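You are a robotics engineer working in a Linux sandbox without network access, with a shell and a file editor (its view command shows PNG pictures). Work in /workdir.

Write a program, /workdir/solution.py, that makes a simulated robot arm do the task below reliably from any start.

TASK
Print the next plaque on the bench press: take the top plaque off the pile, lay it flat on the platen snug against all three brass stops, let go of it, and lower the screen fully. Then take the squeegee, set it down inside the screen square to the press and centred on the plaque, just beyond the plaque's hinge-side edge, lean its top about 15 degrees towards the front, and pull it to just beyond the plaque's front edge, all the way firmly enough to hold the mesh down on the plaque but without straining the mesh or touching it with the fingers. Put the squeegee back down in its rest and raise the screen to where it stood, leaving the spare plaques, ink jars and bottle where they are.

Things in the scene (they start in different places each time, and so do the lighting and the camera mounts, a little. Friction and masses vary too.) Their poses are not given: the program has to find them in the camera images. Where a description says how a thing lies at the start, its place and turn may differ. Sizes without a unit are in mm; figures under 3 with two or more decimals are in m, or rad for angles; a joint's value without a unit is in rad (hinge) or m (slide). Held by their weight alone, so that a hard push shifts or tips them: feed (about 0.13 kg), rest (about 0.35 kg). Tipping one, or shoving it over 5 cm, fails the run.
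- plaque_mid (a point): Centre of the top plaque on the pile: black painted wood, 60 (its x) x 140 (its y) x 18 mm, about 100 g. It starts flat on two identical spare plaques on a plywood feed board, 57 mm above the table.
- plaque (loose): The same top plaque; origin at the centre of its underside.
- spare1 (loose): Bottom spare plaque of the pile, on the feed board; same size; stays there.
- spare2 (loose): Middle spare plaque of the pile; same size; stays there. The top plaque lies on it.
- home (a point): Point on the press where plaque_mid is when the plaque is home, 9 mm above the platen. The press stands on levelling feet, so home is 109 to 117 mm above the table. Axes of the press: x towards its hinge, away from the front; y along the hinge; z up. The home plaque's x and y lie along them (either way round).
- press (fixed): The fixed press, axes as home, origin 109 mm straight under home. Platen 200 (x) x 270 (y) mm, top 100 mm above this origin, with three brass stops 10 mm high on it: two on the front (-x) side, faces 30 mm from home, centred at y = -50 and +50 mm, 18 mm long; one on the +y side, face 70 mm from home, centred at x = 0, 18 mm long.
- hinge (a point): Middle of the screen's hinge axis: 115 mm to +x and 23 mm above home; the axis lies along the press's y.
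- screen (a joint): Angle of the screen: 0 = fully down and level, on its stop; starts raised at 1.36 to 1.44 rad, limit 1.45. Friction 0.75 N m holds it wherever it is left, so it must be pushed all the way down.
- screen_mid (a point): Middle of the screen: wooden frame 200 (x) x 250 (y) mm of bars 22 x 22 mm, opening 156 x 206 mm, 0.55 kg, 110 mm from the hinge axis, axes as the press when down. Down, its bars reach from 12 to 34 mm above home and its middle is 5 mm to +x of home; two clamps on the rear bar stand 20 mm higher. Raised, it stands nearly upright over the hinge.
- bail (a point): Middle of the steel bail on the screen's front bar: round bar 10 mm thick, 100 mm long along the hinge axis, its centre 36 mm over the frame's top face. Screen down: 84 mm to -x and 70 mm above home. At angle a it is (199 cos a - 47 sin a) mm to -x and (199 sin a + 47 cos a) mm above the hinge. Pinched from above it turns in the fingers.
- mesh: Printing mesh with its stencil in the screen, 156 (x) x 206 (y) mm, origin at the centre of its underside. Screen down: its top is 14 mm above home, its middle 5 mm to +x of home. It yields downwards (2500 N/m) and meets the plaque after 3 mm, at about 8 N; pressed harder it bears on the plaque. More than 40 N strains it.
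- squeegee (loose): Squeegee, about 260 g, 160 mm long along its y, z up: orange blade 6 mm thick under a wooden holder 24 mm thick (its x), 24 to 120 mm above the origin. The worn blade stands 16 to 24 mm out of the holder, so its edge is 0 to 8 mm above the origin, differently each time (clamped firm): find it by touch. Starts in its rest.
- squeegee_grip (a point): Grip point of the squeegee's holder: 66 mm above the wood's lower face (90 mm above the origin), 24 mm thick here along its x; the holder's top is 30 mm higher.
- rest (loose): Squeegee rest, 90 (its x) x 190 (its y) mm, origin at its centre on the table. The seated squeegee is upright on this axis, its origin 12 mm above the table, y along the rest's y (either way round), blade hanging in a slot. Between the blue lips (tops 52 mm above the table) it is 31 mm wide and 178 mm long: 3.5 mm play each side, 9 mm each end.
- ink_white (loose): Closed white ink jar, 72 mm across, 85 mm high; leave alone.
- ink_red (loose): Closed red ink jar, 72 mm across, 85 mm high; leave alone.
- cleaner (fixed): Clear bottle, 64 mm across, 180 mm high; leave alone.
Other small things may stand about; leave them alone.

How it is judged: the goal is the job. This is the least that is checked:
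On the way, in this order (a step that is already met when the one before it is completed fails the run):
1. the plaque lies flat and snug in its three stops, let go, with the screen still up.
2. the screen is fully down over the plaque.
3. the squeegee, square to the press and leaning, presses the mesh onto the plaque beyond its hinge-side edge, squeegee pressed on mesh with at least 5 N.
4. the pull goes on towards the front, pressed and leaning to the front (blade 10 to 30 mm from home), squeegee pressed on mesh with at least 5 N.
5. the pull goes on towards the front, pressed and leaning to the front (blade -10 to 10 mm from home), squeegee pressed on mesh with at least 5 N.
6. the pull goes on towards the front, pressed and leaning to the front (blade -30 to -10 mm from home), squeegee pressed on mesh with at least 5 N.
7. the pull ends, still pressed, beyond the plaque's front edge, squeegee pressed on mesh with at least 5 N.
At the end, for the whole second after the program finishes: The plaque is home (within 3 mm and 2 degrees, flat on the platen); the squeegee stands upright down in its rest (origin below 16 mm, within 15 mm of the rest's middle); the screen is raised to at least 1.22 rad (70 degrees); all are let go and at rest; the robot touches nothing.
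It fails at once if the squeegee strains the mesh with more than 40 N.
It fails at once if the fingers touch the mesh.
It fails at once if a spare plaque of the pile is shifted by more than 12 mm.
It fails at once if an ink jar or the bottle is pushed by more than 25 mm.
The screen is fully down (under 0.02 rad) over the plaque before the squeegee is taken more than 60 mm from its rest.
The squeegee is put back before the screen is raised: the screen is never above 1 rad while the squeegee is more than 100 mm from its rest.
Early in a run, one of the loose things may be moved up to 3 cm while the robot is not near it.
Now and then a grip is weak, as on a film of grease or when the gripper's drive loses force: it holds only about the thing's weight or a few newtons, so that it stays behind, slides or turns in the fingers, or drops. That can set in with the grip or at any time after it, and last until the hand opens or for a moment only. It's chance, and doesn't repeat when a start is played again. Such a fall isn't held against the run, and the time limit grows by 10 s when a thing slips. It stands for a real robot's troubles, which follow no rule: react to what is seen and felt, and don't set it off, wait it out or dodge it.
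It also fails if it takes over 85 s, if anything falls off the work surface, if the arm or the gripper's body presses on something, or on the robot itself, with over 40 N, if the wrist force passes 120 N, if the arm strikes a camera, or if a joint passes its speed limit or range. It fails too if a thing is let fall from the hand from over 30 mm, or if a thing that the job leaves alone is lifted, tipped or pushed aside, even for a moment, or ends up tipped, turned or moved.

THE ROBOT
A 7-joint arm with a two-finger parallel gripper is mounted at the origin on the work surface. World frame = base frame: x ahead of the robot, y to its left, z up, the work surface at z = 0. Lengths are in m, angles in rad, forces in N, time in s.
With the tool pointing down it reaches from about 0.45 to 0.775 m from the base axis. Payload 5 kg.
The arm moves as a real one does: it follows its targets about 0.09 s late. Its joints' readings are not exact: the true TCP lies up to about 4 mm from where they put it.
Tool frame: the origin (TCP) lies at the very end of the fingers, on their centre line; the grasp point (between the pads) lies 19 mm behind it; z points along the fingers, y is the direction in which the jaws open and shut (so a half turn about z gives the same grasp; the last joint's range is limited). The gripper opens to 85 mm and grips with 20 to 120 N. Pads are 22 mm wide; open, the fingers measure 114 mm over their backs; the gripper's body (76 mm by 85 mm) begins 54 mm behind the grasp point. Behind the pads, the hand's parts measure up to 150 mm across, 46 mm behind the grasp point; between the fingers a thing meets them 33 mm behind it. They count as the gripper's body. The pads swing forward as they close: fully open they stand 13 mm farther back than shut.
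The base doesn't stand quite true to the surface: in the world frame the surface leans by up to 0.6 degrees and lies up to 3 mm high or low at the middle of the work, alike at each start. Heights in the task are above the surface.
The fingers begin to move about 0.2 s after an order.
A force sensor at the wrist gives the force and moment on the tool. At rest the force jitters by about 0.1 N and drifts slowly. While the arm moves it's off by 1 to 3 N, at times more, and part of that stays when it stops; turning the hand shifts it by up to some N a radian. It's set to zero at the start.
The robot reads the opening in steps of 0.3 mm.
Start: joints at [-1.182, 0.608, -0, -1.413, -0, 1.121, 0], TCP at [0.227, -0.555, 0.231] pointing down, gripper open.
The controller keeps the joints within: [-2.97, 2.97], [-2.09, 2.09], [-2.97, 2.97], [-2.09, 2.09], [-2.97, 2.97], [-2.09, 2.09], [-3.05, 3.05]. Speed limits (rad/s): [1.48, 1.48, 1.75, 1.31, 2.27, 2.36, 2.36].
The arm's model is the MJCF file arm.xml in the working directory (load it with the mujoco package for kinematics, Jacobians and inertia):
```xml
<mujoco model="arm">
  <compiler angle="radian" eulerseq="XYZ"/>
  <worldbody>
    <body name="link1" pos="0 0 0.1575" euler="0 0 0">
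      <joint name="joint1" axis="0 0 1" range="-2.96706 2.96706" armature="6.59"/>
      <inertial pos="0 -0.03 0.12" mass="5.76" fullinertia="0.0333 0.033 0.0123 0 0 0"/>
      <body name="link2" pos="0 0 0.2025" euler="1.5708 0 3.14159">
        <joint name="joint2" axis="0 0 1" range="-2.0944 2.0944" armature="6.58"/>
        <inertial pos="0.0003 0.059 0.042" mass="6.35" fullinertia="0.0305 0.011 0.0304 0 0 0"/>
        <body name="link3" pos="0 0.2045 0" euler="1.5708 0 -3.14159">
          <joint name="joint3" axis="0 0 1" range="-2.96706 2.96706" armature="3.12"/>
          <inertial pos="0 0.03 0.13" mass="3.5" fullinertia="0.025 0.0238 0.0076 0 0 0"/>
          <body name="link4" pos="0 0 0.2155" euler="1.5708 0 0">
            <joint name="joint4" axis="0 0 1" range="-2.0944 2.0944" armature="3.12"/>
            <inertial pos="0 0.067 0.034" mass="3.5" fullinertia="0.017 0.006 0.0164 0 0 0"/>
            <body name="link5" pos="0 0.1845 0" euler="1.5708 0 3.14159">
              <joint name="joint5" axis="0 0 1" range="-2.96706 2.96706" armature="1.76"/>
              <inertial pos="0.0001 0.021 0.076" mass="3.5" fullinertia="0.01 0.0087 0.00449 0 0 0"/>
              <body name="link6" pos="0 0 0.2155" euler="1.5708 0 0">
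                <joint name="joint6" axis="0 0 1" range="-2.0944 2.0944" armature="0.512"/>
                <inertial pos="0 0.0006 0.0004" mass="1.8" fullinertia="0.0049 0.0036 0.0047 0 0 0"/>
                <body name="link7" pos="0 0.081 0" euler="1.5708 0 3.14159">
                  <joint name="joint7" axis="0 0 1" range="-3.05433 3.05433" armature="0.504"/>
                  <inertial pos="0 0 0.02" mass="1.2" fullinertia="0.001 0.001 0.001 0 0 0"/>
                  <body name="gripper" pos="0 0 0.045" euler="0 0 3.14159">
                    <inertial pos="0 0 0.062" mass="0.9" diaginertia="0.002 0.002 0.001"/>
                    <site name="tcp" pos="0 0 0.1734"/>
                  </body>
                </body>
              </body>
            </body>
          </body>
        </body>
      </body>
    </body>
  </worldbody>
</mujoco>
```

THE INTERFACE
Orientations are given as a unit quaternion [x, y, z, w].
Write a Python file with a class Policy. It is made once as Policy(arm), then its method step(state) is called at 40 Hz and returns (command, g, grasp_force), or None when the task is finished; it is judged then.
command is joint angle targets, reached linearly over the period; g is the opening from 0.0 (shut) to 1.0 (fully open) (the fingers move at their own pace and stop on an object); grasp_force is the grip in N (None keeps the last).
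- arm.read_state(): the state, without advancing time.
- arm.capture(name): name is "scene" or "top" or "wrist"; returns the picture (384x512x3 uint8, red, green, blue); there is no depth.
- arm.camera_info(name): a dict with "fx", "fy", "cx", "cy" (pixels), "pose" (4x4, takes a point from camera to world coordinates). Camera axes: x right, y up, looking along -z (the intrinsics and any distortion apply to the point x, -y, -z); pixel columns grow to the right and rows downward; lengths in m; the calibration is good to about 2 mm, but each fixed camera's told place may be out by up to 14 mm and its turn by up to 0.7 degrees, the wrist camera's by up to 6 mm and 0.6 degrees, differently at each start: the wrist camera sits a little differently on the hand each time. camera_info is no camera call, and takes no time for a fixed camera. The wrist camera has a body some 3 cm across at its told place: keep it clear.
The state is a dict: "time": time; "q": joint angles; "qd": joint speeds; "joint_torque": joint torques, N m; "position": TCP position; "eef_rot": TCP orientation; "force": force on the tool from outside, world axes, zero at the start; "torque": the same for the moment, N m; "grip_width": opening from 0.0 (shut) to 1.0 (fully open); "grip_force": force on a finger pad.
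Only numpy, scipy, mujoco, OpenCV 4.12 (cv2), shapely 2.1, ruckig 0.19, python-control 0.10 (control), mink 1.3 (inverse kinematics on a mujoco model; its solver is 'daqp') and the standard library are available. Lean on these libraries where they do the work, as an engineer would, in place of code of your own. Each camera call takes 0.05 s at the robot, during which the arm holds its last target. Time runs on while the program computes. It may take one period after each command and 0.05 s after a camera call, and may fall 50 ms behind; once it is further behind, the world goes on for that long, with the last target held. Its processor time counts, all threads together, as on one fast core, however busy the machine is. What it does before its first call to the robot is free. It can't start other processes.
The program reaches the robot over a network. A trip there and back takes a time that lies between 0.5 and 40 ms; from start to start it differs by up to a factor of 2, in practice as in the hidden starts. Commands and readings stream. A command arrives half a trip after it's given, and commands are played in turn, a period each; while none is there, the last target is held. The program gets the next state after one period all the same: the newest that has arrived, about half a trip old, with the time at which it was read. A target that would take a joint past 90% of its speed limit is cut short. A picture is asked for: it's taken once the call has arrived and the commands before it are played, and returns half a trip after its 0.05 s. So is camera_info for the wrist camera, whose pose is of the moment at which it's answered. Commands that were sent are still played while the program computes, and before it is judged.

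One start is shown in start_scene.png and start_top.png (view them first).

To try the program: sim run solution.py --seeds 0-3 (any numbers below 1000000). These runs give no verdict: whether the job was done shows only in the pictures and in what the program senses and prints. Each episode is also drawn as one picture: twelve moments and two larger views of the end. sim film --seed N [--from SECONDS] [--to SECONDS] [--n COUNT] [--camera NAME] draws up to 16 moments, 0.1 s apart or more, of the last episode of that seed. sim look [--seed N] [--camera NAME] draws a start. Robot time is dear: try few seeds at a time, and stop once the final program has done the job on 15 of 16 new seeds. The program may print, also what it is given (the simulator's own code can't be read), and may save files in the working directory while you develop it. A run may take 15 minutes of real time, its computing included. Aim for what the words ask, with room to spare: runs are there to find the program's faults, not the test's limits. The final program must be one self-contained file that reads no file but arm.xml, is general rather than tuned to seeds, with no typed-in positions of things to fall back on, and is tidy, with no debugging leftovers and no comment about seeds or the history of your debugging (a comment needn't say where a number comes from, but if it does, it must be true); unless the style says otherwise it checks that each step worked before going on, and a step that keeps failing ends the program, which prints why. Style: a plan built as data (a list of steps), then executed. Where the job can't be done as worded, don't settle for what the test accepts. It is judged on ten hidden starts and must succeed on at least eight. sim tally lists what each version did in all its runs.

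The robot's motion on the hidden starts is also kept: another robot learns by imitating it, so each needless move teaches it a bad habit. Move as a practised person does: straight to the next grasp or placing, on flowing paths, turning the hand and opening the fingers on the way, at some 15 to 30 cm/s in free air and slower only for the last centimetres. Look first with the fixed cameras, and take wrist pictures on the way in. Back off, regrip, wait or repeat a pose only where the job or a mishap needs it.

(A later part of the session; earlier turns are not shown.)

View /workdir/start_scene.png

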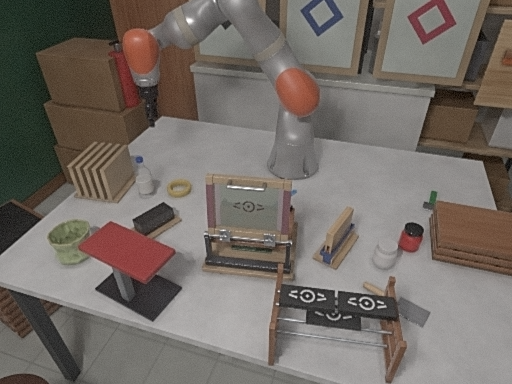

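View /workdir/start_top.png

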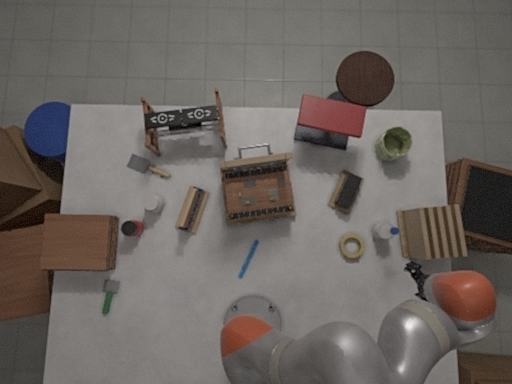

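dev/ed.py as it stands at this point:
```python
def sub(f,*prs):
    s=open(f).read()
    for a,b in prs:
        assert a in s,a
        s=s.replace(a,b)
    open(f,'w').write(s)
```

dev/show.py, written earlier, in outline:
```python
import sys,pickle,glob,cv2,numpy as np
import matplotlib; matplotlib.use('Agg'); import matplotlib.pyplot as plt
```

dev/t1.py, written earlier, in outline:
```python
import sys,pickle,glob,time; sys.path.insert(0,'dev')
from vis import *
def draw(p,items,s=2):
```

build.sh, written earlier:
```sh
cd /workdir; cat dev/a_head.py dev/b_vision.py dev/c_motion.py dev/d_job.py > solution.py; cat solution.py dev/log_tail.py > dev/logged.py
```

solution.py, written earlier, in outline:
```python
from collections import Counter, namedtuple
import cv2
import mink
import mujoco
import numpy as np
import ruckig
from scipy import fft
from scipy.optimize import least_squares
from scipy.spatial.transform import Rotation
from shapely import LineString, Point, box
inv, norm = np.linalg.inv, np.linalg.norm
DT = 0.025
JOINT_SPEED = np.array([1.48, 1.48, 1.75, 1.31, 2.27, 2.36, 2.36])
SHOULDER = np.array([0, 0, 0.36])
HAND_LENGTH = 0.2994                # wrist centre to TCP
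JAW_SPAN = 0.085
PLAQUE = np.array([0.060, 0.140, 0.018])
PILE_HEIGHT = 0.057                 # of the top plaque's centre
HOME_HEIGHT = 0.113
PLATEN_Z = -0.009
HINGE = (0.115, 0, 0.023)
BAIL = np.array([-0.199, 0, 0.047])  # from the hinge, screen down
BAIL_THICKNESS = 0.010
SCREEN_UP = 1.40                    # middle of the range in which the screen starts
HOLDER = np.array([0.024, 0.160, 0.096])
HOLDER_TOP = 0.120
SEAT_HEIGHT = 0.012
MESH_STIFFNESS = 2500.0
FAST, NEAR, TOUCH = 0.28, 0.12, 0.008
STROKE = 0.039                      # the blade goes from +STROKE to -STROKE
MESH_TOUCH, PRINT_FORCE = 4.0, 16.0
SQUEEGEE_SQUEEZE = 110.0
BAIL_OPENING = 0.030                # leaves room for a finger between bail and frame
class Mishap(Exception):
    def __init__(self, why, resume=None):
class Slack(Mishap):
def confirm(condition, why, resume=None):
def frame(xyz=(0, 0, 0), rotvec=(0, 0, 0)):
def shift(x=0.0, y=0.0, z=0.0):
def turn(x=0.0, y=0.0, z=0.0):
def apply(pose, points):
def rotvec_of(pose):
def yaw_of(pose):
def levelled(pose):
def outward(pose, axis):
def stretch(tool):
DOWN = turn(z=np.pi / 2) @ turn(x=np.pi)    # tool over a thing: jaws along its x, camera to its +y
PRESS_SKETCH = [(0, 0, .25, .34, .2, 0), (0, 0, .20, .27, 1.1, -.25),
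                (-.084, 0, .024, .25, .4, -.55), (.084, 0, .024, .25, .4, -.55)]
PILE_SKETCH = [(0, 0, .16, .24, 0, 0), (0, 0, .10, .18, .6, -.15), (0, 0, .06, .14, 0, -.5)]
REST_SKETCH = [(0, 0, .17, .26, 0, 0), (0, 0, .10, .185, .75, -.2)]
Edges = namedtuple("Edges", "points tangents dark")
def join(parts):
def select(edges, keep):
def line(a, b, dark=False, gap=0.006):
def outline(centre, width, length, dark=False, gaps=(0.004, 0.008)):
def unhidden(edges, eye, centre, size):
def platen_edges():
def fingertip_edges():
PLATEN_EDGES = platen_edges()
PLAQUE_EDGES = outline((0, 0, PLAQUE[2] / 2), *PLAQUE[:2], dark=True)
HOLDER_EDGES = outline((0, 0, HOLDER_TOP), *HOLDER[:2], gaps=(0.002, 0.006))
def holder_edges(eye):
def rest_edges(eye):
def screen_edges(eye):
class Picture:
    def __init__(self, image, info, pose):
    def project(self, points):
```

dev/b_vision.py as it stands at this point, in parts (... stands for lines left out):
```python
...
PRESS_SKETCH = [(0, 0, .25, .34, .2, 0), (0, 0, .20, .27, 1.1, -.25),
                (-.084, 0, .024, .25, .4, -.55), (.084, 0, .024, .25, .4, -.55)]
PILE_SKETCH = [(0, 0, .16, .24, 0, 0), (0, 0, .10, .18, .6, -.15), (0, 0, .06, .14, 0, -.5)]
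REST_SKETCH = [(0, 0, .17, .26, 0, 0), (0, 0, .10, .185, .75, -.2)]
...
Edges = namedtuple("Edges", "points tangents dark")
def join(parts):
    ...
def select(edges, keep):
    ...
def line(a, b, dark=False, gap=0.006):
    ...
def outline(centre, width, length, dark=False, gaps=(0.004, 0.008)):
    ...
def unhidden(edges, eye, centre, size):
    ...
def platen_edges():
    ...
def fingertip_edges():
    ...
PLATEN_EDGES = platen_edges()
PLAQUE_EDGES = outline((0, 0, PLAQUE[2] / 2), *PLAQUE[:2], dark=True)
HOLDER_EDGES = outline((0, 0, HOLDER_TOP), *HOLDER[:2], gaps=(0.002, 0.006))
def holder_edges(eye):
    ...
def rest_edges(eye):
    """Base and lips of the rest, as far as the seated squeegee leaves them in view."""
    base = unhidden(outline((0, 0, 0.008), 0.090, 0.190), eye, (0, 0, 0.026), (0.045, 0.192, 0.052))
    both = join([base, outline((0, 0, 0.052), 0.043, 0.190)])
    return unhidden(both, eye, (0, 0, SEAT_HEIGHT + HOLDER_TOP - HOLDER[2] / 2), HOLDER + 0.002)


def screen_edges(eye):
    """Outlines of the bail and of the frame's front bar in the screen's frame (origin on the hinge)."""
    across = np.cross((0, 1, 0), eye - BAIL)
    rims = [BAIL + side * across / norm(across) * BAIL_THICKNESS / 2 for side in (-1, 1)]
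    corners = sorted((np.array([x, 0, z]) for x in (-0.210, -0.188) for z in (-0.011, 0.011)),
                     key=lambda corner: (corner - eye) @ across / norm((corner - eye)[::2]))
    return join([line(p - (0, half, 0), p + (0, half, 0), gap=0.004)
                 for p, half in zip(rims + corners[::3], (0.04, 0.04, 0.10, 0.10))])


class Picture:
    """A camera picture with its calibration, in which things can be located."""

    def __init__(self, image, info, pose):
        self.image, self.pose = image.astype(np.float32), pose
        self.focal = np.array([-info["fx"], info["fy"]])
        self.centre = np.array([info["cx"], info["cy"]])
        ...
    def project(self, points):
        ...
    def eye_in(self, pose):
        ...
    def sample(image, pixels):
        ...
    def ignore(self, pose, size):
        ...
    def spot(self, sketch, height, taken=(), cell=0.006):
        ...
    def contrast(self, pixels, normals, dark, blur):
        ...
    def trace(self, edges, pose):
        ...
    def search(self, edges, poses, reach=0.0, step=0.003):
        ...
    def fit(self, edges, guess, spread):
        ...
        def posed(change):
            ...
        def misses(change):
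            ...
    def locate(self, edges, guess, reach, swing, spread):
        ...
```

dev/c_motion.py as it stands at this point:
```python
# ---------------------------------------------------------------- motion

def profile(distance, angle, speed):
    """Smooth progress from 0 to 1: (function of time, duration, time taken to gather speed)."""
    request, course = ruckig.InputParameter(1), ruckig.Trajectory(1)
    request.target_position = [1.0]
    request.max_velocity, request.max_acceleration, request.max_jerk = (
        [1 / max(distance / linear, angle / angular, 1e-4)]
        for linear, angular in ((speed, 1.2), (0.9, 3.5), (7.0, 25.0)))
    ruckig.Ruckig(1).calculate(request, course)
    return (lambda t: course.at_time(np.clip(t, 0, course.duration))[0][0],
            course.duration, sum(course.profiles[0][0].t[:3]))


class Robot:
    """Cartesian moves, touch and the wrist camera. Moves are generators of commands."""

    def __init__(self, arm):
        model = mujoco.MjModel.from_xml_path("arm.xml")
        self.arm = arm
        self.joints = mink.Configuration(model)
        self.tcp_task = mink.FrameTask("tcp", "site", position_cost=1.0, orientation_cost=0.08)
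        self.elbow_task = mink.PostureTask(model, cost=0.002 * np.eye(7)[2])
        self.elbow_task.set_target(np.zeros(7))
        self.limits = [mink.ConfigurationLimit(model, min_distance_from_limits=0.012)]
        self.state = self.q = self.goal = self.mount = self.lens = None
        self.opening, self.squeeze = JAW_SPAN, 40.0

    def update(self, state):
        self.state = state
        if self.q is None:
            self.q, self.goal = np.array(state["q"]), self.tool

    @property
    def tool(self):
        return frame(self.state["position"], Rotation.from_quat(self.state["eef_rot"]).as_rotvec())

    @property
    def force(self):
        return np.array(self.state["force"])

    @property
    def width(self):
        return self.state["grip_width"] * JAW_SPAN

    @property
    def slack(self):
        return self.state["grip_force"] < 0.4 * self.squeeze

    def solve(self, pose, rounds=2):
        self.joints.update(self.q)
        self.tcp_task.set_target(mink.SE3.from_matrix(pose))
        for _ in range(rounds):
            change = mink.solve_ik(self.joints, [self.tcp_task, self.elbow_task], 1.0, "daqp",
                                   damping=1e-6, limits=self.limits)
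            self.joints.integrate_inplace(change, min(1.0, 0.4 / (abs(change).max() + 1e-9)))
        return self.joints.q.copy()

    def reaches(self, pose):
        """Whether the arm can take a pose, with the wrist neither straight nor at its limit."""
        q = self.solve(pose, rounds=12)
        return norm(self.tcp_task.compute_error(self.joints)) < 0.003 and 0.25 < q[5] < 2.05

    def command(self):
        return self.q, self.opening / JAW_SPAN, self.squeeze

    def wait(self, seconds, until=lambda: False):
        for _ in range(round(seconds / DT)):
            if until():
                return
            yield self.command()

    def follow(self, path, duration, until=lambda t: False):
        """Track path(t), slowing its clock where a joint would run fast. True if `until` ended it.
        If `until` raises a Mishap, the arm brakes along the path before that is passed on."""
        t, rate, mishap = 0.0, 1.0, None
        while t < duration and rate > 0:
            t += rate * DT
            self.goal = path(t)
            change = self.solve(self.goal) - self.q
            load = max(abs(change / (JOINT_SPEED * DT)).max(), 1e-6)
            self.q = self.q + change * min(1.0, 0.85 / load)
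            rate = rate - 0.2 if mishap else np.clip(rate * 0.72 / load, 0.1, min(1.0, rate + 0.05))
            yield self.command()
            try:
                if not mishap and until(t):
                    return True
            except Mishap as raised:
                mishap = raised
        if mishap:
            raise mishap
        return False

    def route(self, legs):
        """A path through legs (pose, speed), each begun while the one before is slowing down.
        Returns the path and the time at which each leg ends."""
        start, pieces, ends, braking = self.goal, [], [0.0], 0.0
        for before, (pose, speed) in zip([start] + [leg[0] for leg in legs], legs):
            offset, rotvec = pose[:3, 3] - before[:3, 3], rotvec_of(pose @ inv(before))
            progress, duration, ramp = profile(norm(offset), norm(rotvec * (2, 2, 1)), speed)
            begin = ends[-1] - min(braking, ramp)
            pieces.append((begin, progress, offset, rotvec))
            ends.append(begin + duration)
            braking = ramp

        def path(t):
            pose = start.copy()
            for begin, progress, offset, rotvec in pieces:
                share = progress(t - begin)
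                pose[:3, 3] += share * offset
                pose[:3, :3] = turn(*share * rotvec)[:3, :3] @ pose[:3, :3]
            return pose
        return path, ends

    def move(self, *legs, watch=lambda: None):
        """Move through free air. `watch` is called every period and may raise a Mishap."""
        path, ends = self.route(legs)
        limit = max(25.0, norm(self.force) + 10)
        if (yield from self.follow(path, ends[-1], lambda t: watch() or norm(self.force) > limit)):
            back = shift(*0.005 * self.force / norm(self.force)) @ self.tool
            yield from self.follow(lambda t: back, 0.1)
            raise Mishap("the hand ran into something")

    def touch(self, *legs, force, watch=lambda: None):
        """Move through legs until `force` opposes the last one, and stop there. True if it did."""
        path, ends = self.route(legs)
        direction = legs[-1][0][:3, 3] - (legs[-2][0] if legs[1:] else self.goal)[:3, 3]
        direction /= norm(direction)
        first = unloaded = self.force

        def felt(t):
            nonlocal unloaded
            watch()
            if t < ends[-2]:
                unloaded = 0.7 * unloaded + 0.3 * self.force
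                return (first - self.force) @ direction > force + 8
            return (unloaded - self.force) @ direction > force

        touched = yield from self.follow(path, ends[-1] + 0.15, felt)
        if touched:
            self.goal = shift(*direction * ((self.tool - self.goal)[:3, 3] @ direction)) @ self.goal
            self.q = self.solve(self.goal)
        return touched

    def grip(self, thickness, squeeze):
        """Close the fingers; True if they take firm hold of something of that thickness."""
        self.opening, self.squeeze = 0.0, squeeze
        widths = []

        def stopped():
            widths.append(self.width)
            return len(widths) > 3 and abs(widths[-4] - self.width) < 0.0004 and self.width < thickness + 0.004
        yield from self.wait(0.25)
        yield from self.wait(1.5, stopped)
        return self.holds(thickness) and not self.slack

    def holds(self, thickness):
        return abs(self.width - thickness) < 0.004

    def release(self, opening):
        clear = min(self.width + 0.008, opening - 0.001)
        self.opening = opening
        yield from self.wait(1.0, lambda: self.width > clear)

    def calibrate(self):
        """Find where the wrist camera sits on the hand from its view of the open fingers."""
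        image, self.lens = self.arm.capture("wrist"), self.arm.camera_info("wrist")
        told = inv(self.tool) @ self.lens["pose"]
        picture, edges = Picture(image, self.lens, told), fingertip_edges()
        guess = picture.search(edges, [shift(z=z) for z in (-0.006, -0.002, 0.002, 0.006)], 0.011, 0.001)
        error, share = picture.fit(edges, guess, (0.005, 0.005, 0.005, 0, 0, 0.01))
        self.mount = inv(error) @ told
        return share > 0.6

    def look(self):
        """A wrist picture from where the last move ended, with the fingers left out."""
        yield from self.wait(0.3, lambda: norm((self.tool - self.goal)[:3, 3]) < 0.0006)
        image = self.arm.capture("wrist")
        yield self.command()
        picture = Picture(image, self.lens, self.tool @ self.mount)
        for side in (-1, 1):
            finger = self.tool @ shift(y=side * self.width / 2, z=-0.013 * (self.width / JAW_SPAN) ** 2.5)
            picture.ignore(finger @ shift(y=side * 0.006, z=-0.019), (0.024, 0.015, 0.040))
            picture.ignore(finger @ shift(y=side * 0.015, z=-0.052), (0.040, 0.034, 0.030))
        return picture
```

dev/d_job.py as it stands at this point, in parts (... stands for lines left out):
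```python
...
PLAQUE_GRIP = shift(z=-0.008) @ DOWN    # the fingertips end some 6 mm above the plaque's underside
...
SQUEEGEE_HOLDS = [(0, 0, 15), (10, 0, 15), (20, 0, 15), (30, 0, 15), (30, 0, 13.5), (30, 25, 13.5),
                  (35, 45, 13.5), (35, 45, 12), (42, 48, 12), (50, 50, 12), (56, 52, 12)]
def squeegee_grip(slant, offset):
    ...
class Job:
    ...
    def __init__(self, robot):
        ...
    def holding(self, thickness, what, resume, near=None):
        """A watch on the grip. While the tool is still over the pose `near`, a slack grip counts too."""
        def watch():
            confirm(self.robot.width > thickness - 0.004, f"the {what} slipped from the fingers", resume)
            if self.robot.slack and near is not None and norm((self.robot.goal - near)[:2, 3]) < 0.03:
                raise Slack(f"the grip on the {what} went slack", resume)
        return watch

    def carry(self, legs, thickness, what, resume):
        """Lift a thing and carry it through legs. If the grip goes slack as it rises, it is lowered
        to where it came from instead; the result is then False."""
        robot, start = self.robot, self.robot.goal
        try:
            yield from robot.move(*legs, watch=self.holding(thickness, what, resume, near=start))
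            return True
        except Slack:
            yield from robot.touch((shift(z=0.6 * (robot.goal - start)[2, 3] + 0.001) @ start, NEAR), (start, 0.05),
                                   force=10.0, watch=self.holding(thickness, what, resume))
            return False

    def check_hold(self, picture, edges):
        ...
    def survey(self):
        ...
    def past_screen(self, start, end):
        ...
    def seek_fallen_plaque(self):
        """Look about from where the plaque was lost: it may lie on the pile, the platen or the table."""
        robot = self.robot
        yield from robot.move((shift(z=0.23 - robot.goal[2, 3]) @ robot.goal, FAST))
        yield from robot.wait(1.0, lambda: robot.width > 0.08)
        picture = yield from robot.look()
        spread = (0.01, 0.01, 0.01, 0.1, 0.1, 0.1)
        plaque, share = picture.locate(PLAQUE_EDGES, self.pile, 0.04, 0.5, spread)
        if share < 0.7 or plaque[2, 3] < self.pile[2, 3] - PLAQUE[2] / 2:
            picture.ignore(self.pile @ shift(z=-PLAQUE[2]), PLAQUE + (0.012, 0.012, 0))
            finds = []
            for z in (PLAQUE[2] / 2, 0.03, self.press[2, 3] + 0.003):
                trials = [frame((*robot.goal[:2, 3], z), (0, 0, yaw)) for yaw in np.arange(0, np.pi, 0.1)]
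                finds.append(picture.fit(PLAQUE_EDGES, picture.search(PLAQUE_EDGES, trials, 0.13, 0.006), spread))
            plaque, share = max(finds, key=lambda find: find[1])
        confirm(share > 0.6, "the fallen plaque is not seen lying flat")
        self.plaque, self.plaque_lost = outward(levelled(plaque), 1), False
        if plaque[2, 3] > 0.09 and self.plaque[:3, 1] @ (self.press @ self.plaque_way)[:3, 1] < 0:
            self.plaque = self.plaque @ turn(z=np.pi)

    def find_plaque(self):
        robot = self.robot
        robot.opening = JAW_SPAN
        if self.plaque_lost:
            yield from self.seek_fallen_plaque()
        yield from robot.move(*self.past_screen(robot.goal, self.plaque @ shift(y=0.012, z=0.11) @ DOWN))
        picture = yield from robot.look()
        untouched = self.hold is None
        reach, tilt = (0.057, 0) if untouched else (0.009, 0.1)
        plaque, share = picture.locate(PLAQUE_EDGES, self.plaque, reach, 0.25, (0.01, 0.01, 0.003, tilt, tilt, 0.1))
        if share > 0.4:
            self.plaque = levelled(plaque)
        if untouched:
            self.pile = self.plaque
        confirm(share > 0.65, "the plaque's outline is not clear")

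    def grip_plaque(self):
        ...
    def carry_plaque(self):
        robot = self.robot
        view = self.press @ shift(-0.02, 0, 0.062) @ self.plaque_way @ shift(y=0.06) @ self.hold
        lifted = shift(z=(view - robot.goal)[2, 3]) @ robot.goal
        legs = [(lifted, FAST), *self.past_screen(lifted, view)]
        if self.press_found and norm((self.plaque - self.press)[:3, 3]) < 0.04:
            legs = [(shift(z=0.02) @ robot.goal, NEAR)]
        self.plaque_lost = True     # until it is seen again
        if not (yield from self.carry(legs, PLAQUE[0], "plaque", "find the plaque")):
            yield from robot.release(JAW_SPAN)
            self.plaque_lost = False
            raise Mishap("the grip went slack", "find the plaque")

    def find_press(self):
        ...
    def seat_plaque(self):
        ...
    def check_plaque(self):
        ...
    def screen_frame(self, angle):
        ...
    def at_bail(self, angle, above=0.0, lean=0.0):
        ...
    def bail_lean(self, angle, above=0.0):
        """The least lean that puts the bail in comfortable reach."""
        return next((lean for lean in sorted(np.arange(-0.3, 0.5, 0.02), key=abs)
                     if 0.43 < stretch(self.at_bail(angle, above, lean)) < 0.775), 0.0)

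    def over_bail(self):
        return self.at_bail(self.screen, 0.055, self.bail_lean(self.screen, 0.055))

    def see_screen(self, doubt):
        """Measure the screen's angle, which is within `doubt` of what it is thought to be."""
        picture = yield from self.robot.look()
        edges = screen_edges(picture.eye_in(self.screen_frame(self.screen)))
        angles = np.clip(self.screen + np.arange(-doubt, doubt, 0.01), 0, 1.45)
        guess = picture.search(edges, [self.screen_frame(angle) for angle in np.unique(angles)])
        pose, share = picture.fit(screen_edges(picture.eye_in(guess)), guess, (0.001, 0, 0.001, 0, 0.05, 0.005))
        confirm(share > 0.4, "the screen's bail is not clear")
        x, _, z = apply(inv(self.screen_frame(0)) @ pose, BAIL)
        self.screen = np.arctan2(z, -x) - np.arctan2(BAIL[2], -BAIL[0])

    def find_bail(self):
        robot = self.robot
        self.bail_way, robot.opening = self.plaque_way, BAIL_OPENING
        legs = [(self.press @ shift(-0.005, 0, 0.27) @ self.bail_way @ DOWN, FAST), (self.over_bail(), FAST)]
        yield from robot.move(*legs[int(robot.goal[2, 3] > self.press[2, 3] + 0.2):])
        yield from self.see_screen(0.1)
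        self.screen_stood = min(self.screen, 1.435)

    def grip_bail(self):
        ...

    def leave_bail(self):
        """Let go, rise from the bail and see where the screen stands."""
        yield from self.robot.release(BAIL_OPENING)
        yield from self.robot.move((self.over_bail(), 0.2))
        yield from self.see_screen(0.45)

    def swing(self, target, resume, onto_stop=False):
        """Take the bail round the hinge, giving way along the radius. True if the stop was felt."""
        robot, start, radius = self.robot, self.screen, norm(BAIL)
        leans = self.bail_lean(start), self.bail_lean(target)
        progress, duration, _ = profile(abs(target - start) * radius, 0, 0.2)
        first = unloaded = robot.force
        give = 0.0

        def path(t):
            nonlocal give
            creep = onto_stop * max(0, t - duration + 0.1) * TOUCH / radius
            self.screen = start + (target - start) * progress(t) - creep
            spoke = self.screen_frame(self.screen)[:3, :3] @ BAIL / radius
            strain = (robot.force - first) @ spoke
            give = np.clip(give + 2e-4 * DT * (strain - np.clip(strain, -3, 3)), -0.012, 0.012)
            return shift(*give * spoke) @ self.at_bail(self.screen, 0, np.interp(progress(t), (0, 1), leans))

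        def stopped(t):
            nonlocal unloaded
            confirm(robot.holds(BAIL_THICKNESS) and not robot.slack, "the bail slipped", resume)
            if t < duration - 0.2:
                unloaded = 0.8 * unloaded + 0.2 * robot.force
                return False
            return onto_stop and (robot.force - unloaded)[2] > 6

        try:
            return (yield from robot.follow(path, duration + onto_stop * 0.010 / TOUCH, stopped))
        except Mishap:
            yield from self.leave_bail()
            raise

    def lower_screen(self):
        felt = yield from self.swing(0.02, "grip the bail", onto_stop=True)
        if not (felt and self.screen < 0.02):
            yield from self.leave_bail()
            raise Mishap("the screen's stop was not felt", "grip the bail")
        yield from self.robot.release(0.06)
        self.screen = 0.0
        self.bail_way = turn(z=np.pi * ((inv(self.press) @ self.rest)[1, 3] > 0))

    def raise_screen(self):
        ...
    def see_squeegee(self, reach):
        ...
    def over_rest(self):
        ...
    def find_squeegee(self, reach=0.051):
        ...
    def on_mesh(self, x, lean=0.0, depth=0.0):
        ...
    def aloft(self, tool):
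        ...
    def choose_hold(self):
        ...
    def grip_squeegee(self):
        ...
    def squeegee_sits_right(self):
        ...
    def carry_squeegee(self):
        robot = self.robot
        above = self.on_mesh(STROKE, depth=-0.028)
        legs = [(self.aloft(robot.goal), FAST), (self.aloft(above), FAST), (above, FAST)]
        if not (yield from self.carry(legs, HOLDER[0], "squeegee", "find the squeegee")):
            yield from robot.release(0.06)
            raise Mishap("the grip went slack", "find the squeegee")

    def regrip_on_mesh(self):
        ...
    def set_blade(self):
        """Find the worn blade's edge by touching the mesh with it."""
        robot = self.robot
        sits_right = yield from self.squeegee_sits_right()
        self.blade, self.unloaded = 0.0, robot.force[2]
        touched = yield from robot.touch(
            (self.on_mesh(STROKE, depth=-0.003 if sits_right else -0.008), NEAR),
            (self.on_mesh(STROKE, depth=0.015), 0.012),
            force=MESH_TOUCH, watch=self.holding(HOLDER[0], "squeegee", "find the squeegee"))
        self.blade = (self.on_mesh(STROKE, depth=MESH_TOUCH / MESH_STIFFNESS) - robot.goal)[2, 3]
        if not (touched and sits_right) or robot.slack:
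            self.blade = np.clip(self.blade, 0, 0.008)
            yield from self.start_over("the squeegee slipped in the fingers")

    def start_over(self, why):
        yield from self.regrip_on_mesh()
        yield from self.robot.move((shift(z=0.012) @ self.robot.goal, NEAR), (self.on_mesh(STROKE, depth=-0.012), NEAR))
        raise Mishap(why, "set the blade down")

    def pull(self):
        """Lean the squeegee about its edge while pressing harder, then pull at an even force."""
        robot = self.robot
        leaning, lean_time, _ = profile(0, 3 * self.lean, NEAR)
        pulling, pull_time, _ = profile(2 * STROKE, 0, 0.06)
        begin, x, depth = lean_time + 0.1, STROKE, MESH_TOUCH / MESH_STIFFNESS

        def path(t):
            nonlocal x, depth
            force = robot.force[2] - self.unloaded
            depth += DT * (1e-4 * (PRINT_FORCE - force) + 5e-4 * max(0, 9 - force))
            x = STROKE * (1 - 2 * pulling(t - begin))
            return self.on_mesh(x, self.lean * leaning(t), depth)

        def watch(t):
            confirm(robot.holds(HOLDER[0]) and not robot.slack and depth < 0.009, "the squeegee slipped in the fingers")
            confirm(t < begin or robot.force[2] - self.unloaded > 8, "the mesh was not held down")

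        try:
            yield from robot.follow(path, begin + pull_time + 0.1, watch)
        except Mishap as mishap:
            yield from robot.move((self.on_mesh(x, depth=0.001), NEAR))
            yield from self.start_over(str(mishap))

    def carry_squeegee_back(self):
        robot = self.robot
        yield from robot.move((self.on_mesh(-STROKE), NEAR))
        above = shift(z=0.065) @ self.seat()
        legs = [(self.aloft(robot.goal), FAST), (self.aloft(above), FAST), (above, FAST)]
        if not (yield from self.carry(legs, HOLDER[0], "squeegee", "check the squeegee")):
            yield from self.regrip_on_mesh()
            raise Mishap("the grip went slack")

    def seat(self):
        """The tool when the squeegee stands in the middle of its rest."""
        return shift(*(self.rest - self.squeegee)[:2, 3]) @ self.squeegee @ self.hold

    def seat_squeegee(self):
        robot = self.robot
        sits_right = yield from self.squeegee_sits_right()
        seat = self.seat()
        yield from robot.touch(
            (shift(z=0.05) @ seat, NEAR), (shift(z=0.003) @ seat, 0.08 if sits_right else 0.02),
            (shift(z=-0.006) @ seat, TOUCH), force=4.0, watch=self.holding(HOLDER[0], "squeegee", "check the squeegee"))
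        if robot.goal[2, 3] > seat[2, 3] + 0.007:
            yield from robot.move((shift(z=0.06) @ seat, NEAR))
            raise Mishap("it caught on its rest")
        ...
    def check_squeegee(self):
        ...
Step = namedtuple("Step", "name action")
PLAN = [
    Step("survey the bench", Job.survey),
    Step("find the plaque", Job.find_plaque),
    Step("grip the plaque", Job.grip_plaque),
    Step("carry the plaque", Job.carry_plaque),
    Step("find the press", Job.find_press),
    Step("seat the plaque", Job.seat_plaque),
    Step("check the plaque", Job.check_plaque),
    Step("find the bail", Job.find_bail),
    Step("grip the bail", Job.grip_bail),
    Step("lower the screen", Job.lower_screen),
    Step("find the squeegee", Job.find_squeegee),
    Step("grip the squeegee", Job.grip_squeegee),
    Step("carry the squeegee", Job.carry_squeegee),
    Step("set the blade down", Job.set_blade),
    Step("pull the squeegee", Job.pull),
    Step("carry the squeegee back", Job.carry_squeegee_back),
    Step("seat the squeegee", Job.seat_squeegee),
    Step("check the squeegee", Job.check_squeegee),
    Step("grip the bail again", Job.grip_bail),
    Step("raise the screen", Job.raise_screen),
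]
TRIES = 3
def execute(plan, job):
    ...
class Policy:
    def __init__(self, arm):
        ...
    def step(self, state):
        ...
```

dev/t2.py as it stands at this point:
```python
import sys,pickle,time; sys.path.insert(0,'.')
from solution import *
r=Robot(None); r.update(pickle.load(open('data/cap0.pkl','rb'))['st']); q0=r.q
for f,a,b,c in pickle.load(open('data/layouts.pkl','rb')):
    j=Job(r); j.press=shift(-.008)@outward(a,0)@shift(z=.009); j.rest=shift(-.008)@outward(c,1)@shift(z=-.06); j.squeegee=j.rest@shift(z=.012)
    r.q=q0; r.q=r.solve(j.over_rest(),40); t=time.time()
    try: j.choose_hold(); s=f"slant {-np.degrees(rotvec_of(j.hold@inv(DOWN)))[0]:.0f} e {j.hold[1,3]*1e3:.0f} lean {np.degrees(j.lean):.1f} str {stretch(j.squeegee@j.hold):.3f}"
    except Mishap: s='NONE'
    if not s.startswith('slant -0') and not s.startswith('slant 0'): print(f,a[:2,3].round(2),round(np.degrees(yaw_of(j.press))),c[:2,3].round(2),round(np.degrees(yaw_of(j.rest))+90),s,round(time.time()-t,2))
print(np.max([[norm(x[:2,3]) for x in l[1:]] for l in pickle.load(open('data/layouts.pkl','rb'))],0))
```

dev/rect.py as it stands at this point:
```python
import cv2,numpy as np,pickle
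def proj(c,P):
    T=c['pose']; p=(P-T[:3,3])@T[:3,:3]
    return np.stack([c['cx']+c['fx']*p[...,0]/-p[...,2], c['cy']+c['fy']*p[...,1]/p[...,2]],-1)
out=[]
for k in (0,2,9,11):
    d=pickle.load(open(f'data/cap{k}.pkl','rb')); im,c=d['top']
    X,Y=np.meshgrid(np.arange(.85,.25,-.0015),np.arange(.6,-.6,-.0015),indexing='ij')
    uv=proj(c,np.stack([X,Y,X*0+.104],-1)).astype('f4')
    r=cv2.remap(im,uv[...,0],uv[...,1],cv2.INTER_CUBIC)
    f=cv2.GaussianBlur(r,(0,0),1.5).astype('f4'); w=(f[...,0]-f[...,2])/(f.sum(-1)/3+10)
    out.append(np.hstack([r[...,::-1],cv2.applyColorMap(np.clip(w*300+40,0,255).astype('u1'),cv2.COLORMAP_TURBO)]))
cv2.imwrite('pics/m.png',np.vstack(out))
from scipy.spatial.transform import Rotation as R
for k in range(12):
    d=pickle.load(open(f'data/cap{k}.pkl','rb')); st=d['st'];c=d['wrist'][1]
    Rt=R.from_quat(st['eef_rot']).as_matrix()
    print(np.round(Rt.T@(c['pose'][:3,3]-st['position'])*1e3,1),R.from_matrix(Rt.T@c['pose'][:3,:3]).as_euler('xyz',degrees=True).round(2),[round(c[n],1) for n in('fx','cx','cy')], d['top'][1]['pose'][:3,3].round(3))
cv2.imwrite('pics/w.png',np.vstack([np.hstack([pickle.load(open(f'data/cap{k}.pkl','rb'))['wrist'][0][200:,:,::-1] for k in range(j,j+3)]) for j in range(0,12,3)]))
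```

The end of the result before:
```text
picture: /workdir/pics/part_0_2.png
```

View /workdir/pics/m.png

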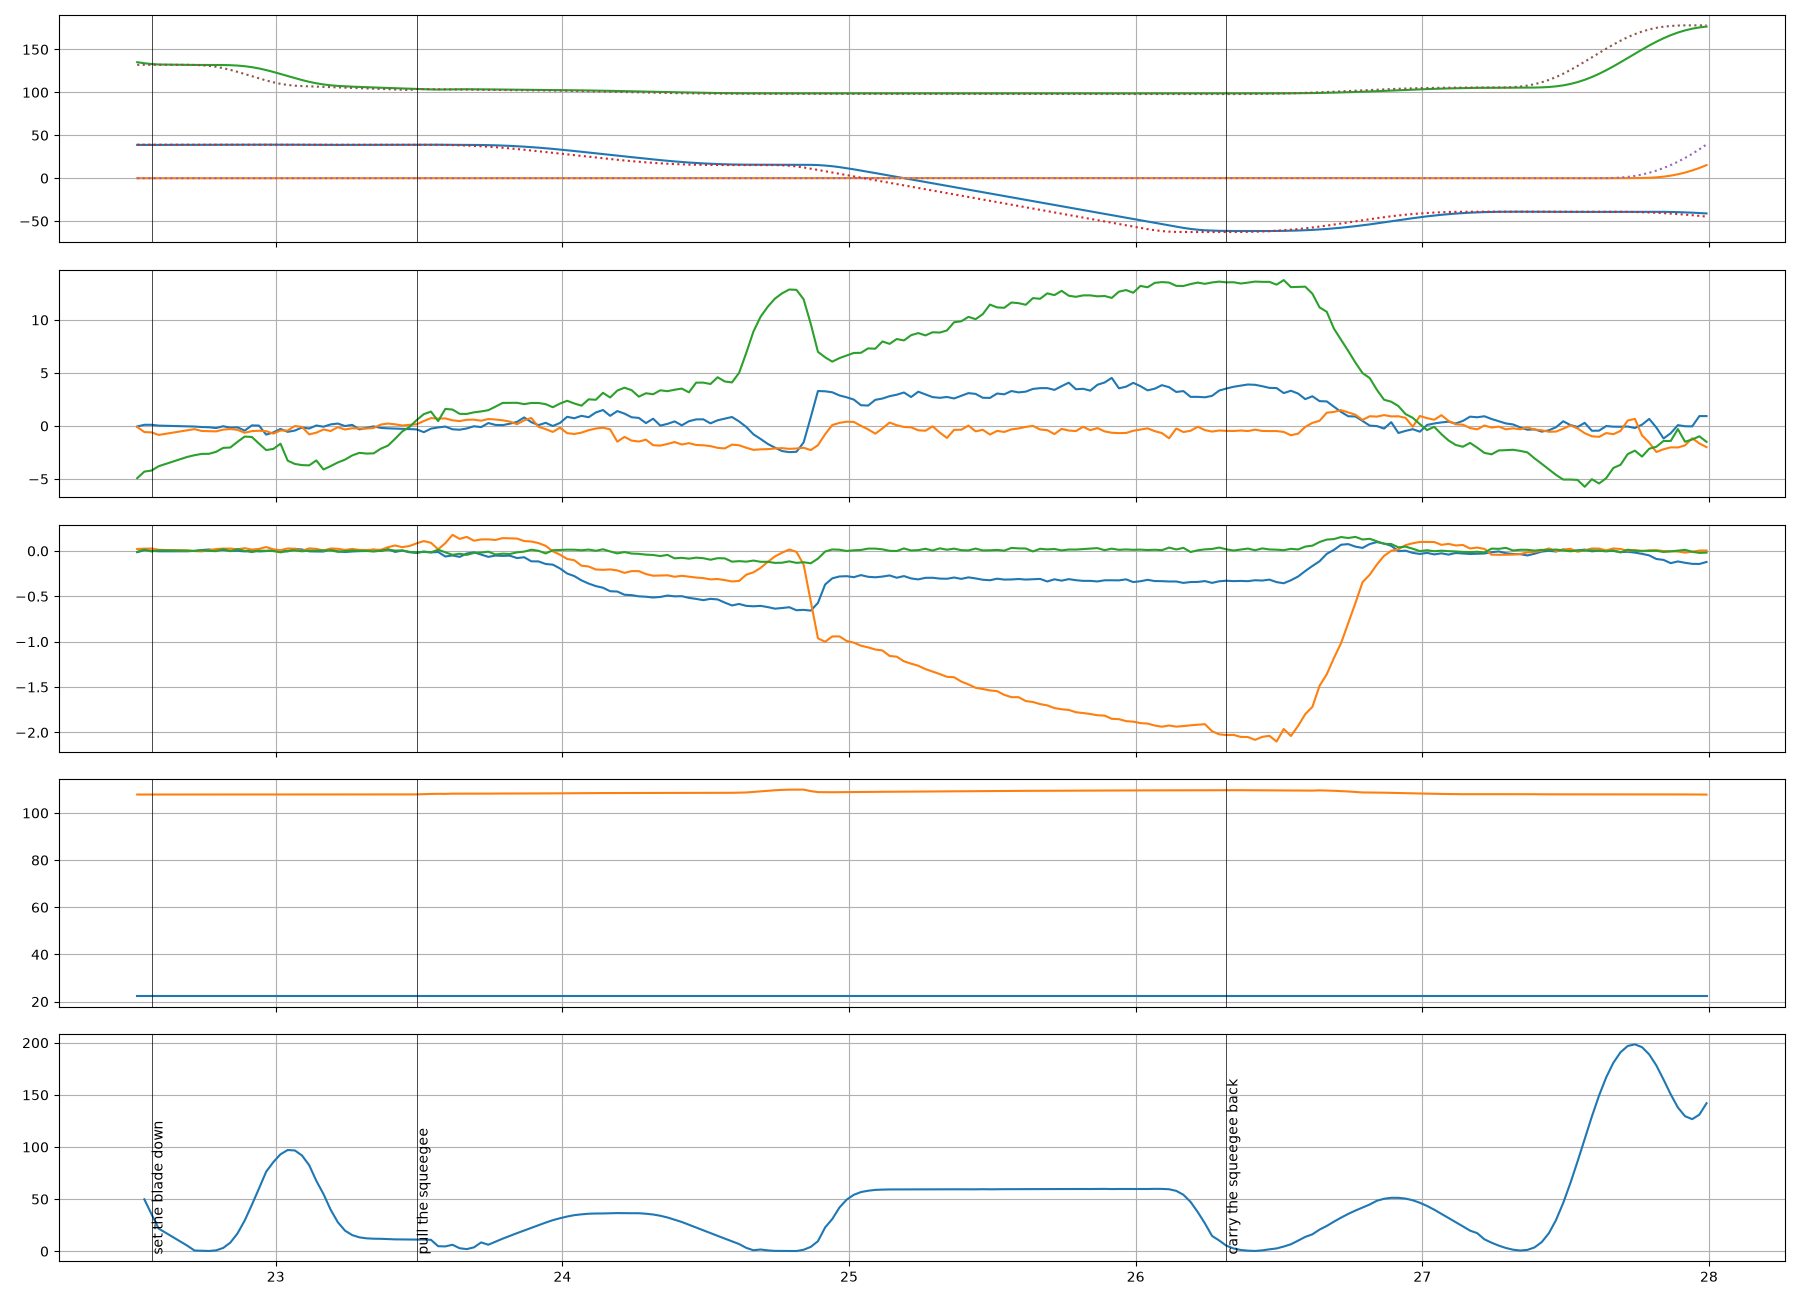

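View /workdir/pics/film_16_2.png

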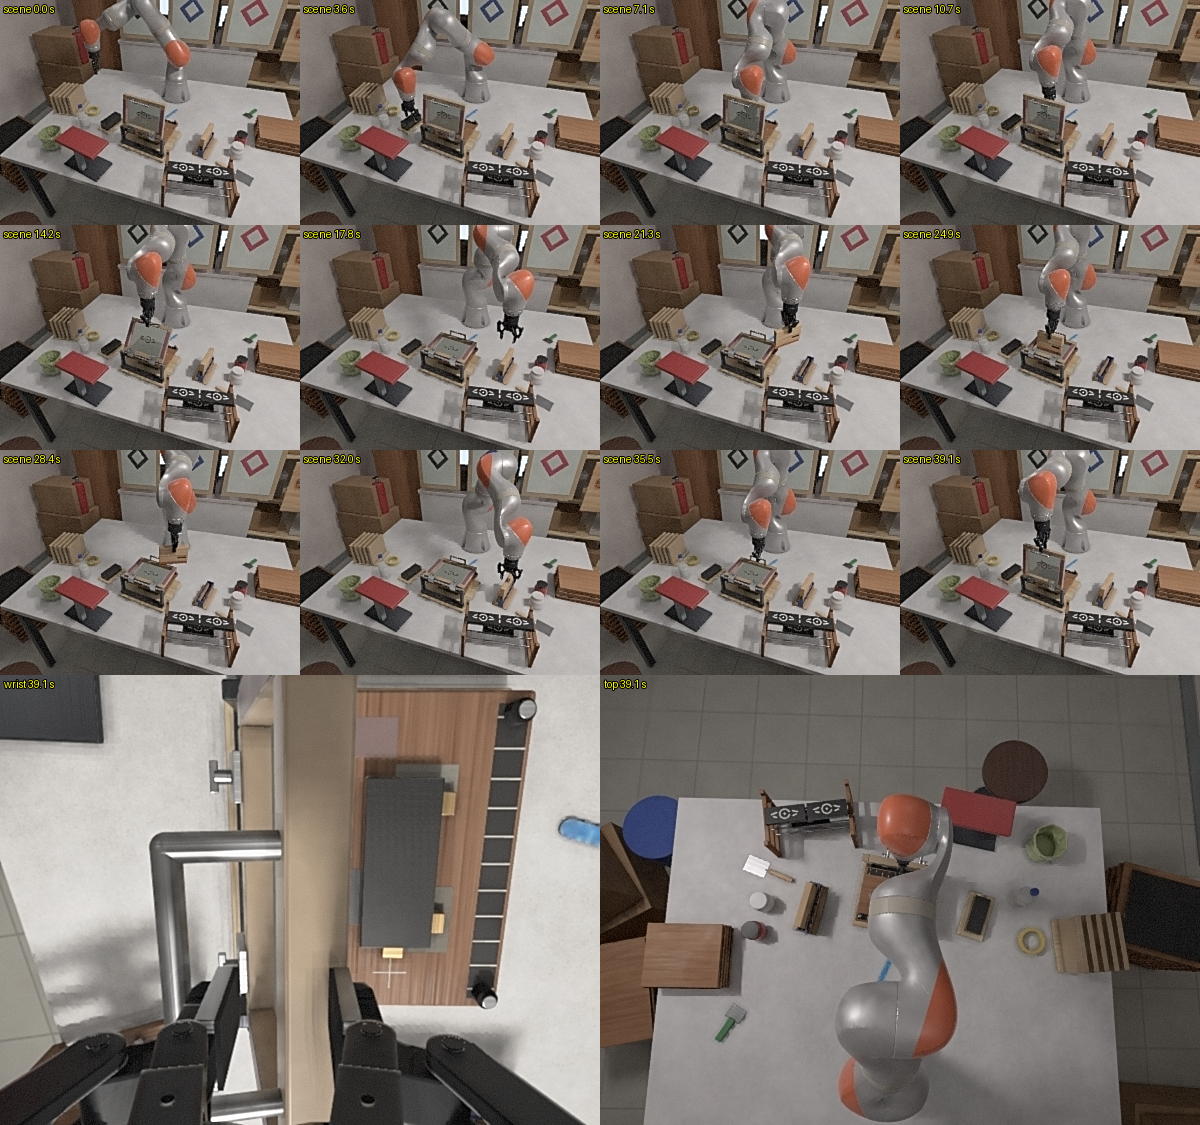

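```bash
cd /workdir; python - <<'E'
import sys; sys.path.insert(0,'dev')
from ed import sub
s=open('dev/b_vision.py').read()
a=s.index("def screen_edges"); b=s.index("class Picture")
s=s[:a]+'''def rod(a, b, eye, gap):
    """The two sides of a piece of the bail's round bar as the eye sees them."""
    across = np.cross(b - a, eye - a)
    across *= BAIL_THICKNESS / 2 / norm(across)
    return [line(a + side * across, b + side * across, gap=gap) for side in (-1, 1)]


def screen_edges(eye):
    """The bail, its two posts and the frame's front bar, in the screen's frame (origin on the hinge)."""
    end = np.array([0, 0.047, 0])
    parts = rod(BAIL - end, BAIL + end, eye, 0.004)
    for top in (BAIL - end, BAIL + end):
        parts += rod(top - (0, 0, 0.004), top - (0, 0, 0.034), eye, 0.002)
    bar = [line((x, -0.1, z), (x, 0.1, z), gap=0.008) for x in (-0.210, -0.188) for z in (-0.011, 0.011)]
    return join([*parts, unhidden(join(bar), eye, (BAIL[0], 0, 0), (0.0218, 0.25, 0.0218))])


'''+s[b:]
open('dev/b_vision.py','w').write(s)
sub('dev/a_head.py',("4.0, 16.0","4.0, 19.0"))
sub('dev/c_motion.py',("""            self.goal = shift(*direction * ((self.tool - self.goal)[:3, 3] @ direction)) @ self.goal
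            self.q = self.solve(self.goal)
        return touched
""","""            self.halt(direction)
        return touched

    def halt(self, direction):
        \"\"\"Take back the lead that the target has over the arm in a direction.\"\"\"
        self.goal = shift(*direction * ((self.tool - self.goal)[:3, 3] @ direction)) @ self.goal
        self.q = self.solve(self.goal)
"""),("""        yield from self.wait(0.25)
        yield from self.wait(1.5, stopped)""","""        yield from self.wait(0.2)
        self.free_force = self.force
        yield from self.wait(1.5, stopped)"""),("""        self.opening, self.squeeze = JAW_SPAN, 40.0
""","""        self.opening, self.squeeze = JAW_SPAN, 40.0
        self.free_force = np.zeros(3)       # the reading just before the fingers last closed
"""))
s=open('dev/d_job.py').read()
a=s.index("    def swing("); b=s.index("        def stopped(t)")
s=s[:a]+'''    def swing(self, target, resume, onto_stop=False):
        """Take the bail round the hinge, giving way across its path. True if the stop was felt."""
        robot, start, radius = self.robot, self.screen, norm(BAIL)
        leans = self.bail_lean(start), self.bail_lean(target)
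        progress, duration, _ = profile(abs(target - start) * radius, 0, 0.17)
        unloaded, give = robot.force, np.zeros(2)

        def path(t):
            nonlocal give
            creep = onto_stop * max(0, t - duration + 0.1) * TOUCH / radius
            self.screen = start + (target - start) * progress(t) - creep
            across = self.screen_frame(self.screen)[:3, :3] @ np.c_[BAIL / radius, (0, 1, 0)]
            strain = (robot.force - robot.free_force) @ across
            give = np.clip(give + 3e-4 * DT * (strain - np.clip(strain, -1.5, 1.5)), -0.012, 0.012)
            return shift(*across @ give) @ self.at_bail(self.screen, 0, np.interp(progress(t), (0, 1), leans))

'''+s[b:]
a=s.index("    def pull("); b=s.index("    def seat(self)")
s=s[:a]+'''    def pull(self):
        """Lean the squeegee about its edge while pressing harder, then pull at an even force."""
        robot = self.robot
        leaning, lean_time, _ = profile(0, 3 * self.lean, NEAR)
        pulling, pull_time, _ = profile(2 * STROKE, 0, 0.06)
        x, depth = STROKE, MESH_TOUCH / MESH_STIFFNESS

        def force():
            return robot.force[2] - self.unloaded

        def press_down(t):
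            nonlocal depth
            depth += DT * (0.8e-4 * (PRINT_FORCE - force()) + 8e-4 * max(0, 8 - force()))
            return self.on_mesh(x, self.lean * leaning(t), depth)

        def stroke(t):
            nonlocal x, depth
            flex = 0.003 * (t < 0.11)       # the drag bends the grip, which would lift the blade
            depth += DT * (1.8e-4 * (PRINT_FORCE - force()) + flex)
            x = STROKE * (1 - 2 * pulling(t))
            return self.on_mesh(x, self.lean, depth)

        def firm():
            confirm(robot.holds(HOLDER[0]) and not robot.slack and depth < 0.009, "the squeegee slipped in the fingers")
            return force() > 10

        try:
            yield from robot.follow(press_down, lean_time + 1.5,
                                    lambda t: firm() and t > lean_time and force() > PRINT_FORCE - 4)
            yield from robot.follow(stroke, pull_time + 0.1, lambda t: confirm(firm(), "the mesh was not held down"))
        except Mishap as mishap:
            yield from robot.move((self.on_mesh(x, depth=0.001), NEAR))
            yield from self.start_over(str(mishap))

    def carry_squeegee_back(self):
        standing, above = self.on_mesh(-STROKE), shift(z=0.065) @ self.seat()
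        legs = [(shift(z=0.004) @ standing, NEAR), (self.aloft(standing), FAST), (self.aloft(above), FAST), (above, FAST)]
        if not (yield from self.carry(standing, legs, HOLDER[0], "squeegee", "check the squeegee")):
            yield from self.regrip_on_mesh()
            raise Mishap("the grip went slack")

'''+s[b:]
open('dev/d_job.py','w').write(s)
sub('dev/d_job.py',("def carry(self, legs,","def carry(self, start, legs,"),("robot, start = self.robot, self.robot.goal\n","robot = self.robot\n"),
("self.carry(legs,","self.carry(robot.goal, legs,"),("to where it came from instead","to `start` instead"),
("""onto_stop=True)
""","""onto_stop=True)
        self.robot.halt(self.press[:3, 2])
"""),
("""        edges = screen_edges(picture.eye_in(self.screen_frame(self.screen)))
        angles = np.clip(self.screen + np.arange(-doubt, doubt, 0.01), 0, 1.45)
        guess = picture.search(edges, [self.screen_frame(angle) for angle in np.unique(angles)])
        pose, share = picture.fit(screen_edges(picture.eye_in(guess)), guess, (0.001, 0, 0.001, 0, 0.05, 0.005))
        confirm(share > 0.4, "the screen's bail is not clear")
""","""        finds = []
        for middle in self.screen + np.array([0, -0.16, 0.16, -0.32, 0.32]):
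            angles = np.unique(np.clip(middle + np.linspace(-0.08, 0.08, 17), 0, 1.45))
            edges = screen_edges(picture.eye_in(self.screen_frame(angles.mean())))
            guess = picture.search(edges, [self.screen_frame(angle) for angle in angles])
            finds.append(picture.fit(edges, guess, (0.001, 0.002, 0.001, 0, 0.05, 0.005)))
            if finds[-1][1] > 0.7:
                break
        pose, share = max(finds, key=lambda find: find[1])
        confirm(share > 0.55, "the screen's bail is not clear")
"""),("def see_screen(self, doubt)","def see_screen(self)"),("Measure the screen's angle, which is within `doubt` of what it is thought to be.","Measure the screen's angle, looking first near where it is thought to be."),("see_screen(0.1)","see_screen()"),("see_screen(0.45)","see_screen()"),
("depth=-0.003 if sits_right else -0.008","depth=-0.004 if sits_right else -0.009"))
E
sh dev/build.sh
cat > dev/t3.py <<'E'
import sys,pickle; sys.path[:0]=['.','dev']
from solution import *
from show import load
from t1 import draw
info=pickle.load(open('data/cap0.pkl','rb'))['wrist'][1]; ims=[]
for n in sys.argv[1:]:
  L=load(n); j=Job(None); j.press=L['press']; last=None
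  for name,im,pose,clear,e,g,p,q,uv,tool in L['pics']:
    if ('bail' in name or 'screen' in name) and not np.array_equal(im,last):
        last=im; P=Picture(im,info,pose); P.clear=clear; out=[]
        for m in (1.38,1.22,1.06,.9):
            an=m+np.linspace(-.08,.08,17); e=screen_edges(P.eye_in(j.screen_frame(m)))
            p,q=P.fit(e,P.search(e,[j.screen_frame(a) for a in an]),(0.001, 0.002, 0.001, 0, 0.05, 0.005)); out.append(round(float(q),2))
            if m==1.38: ims.append(draw(P,[(e,p)],2)[:,350:900]); d=(inv(j.screen_frame(0))@p)[:3,3]*1e3
        print(n,name,out,d.round(1))
cv2.imwrite('pics/w.png',np.hstack(ims[:4]))
E
python dev/t3.py 2
```

View /workdir/pics/w.png

```text
2 find the bail [0.74, 0.46, 0.51, 0.34] [-1.1  0.4  0.6]
2 raise the screen [0.79, 0.5, 0.31, 0.35] [-7.2  6.2  1.3]
```

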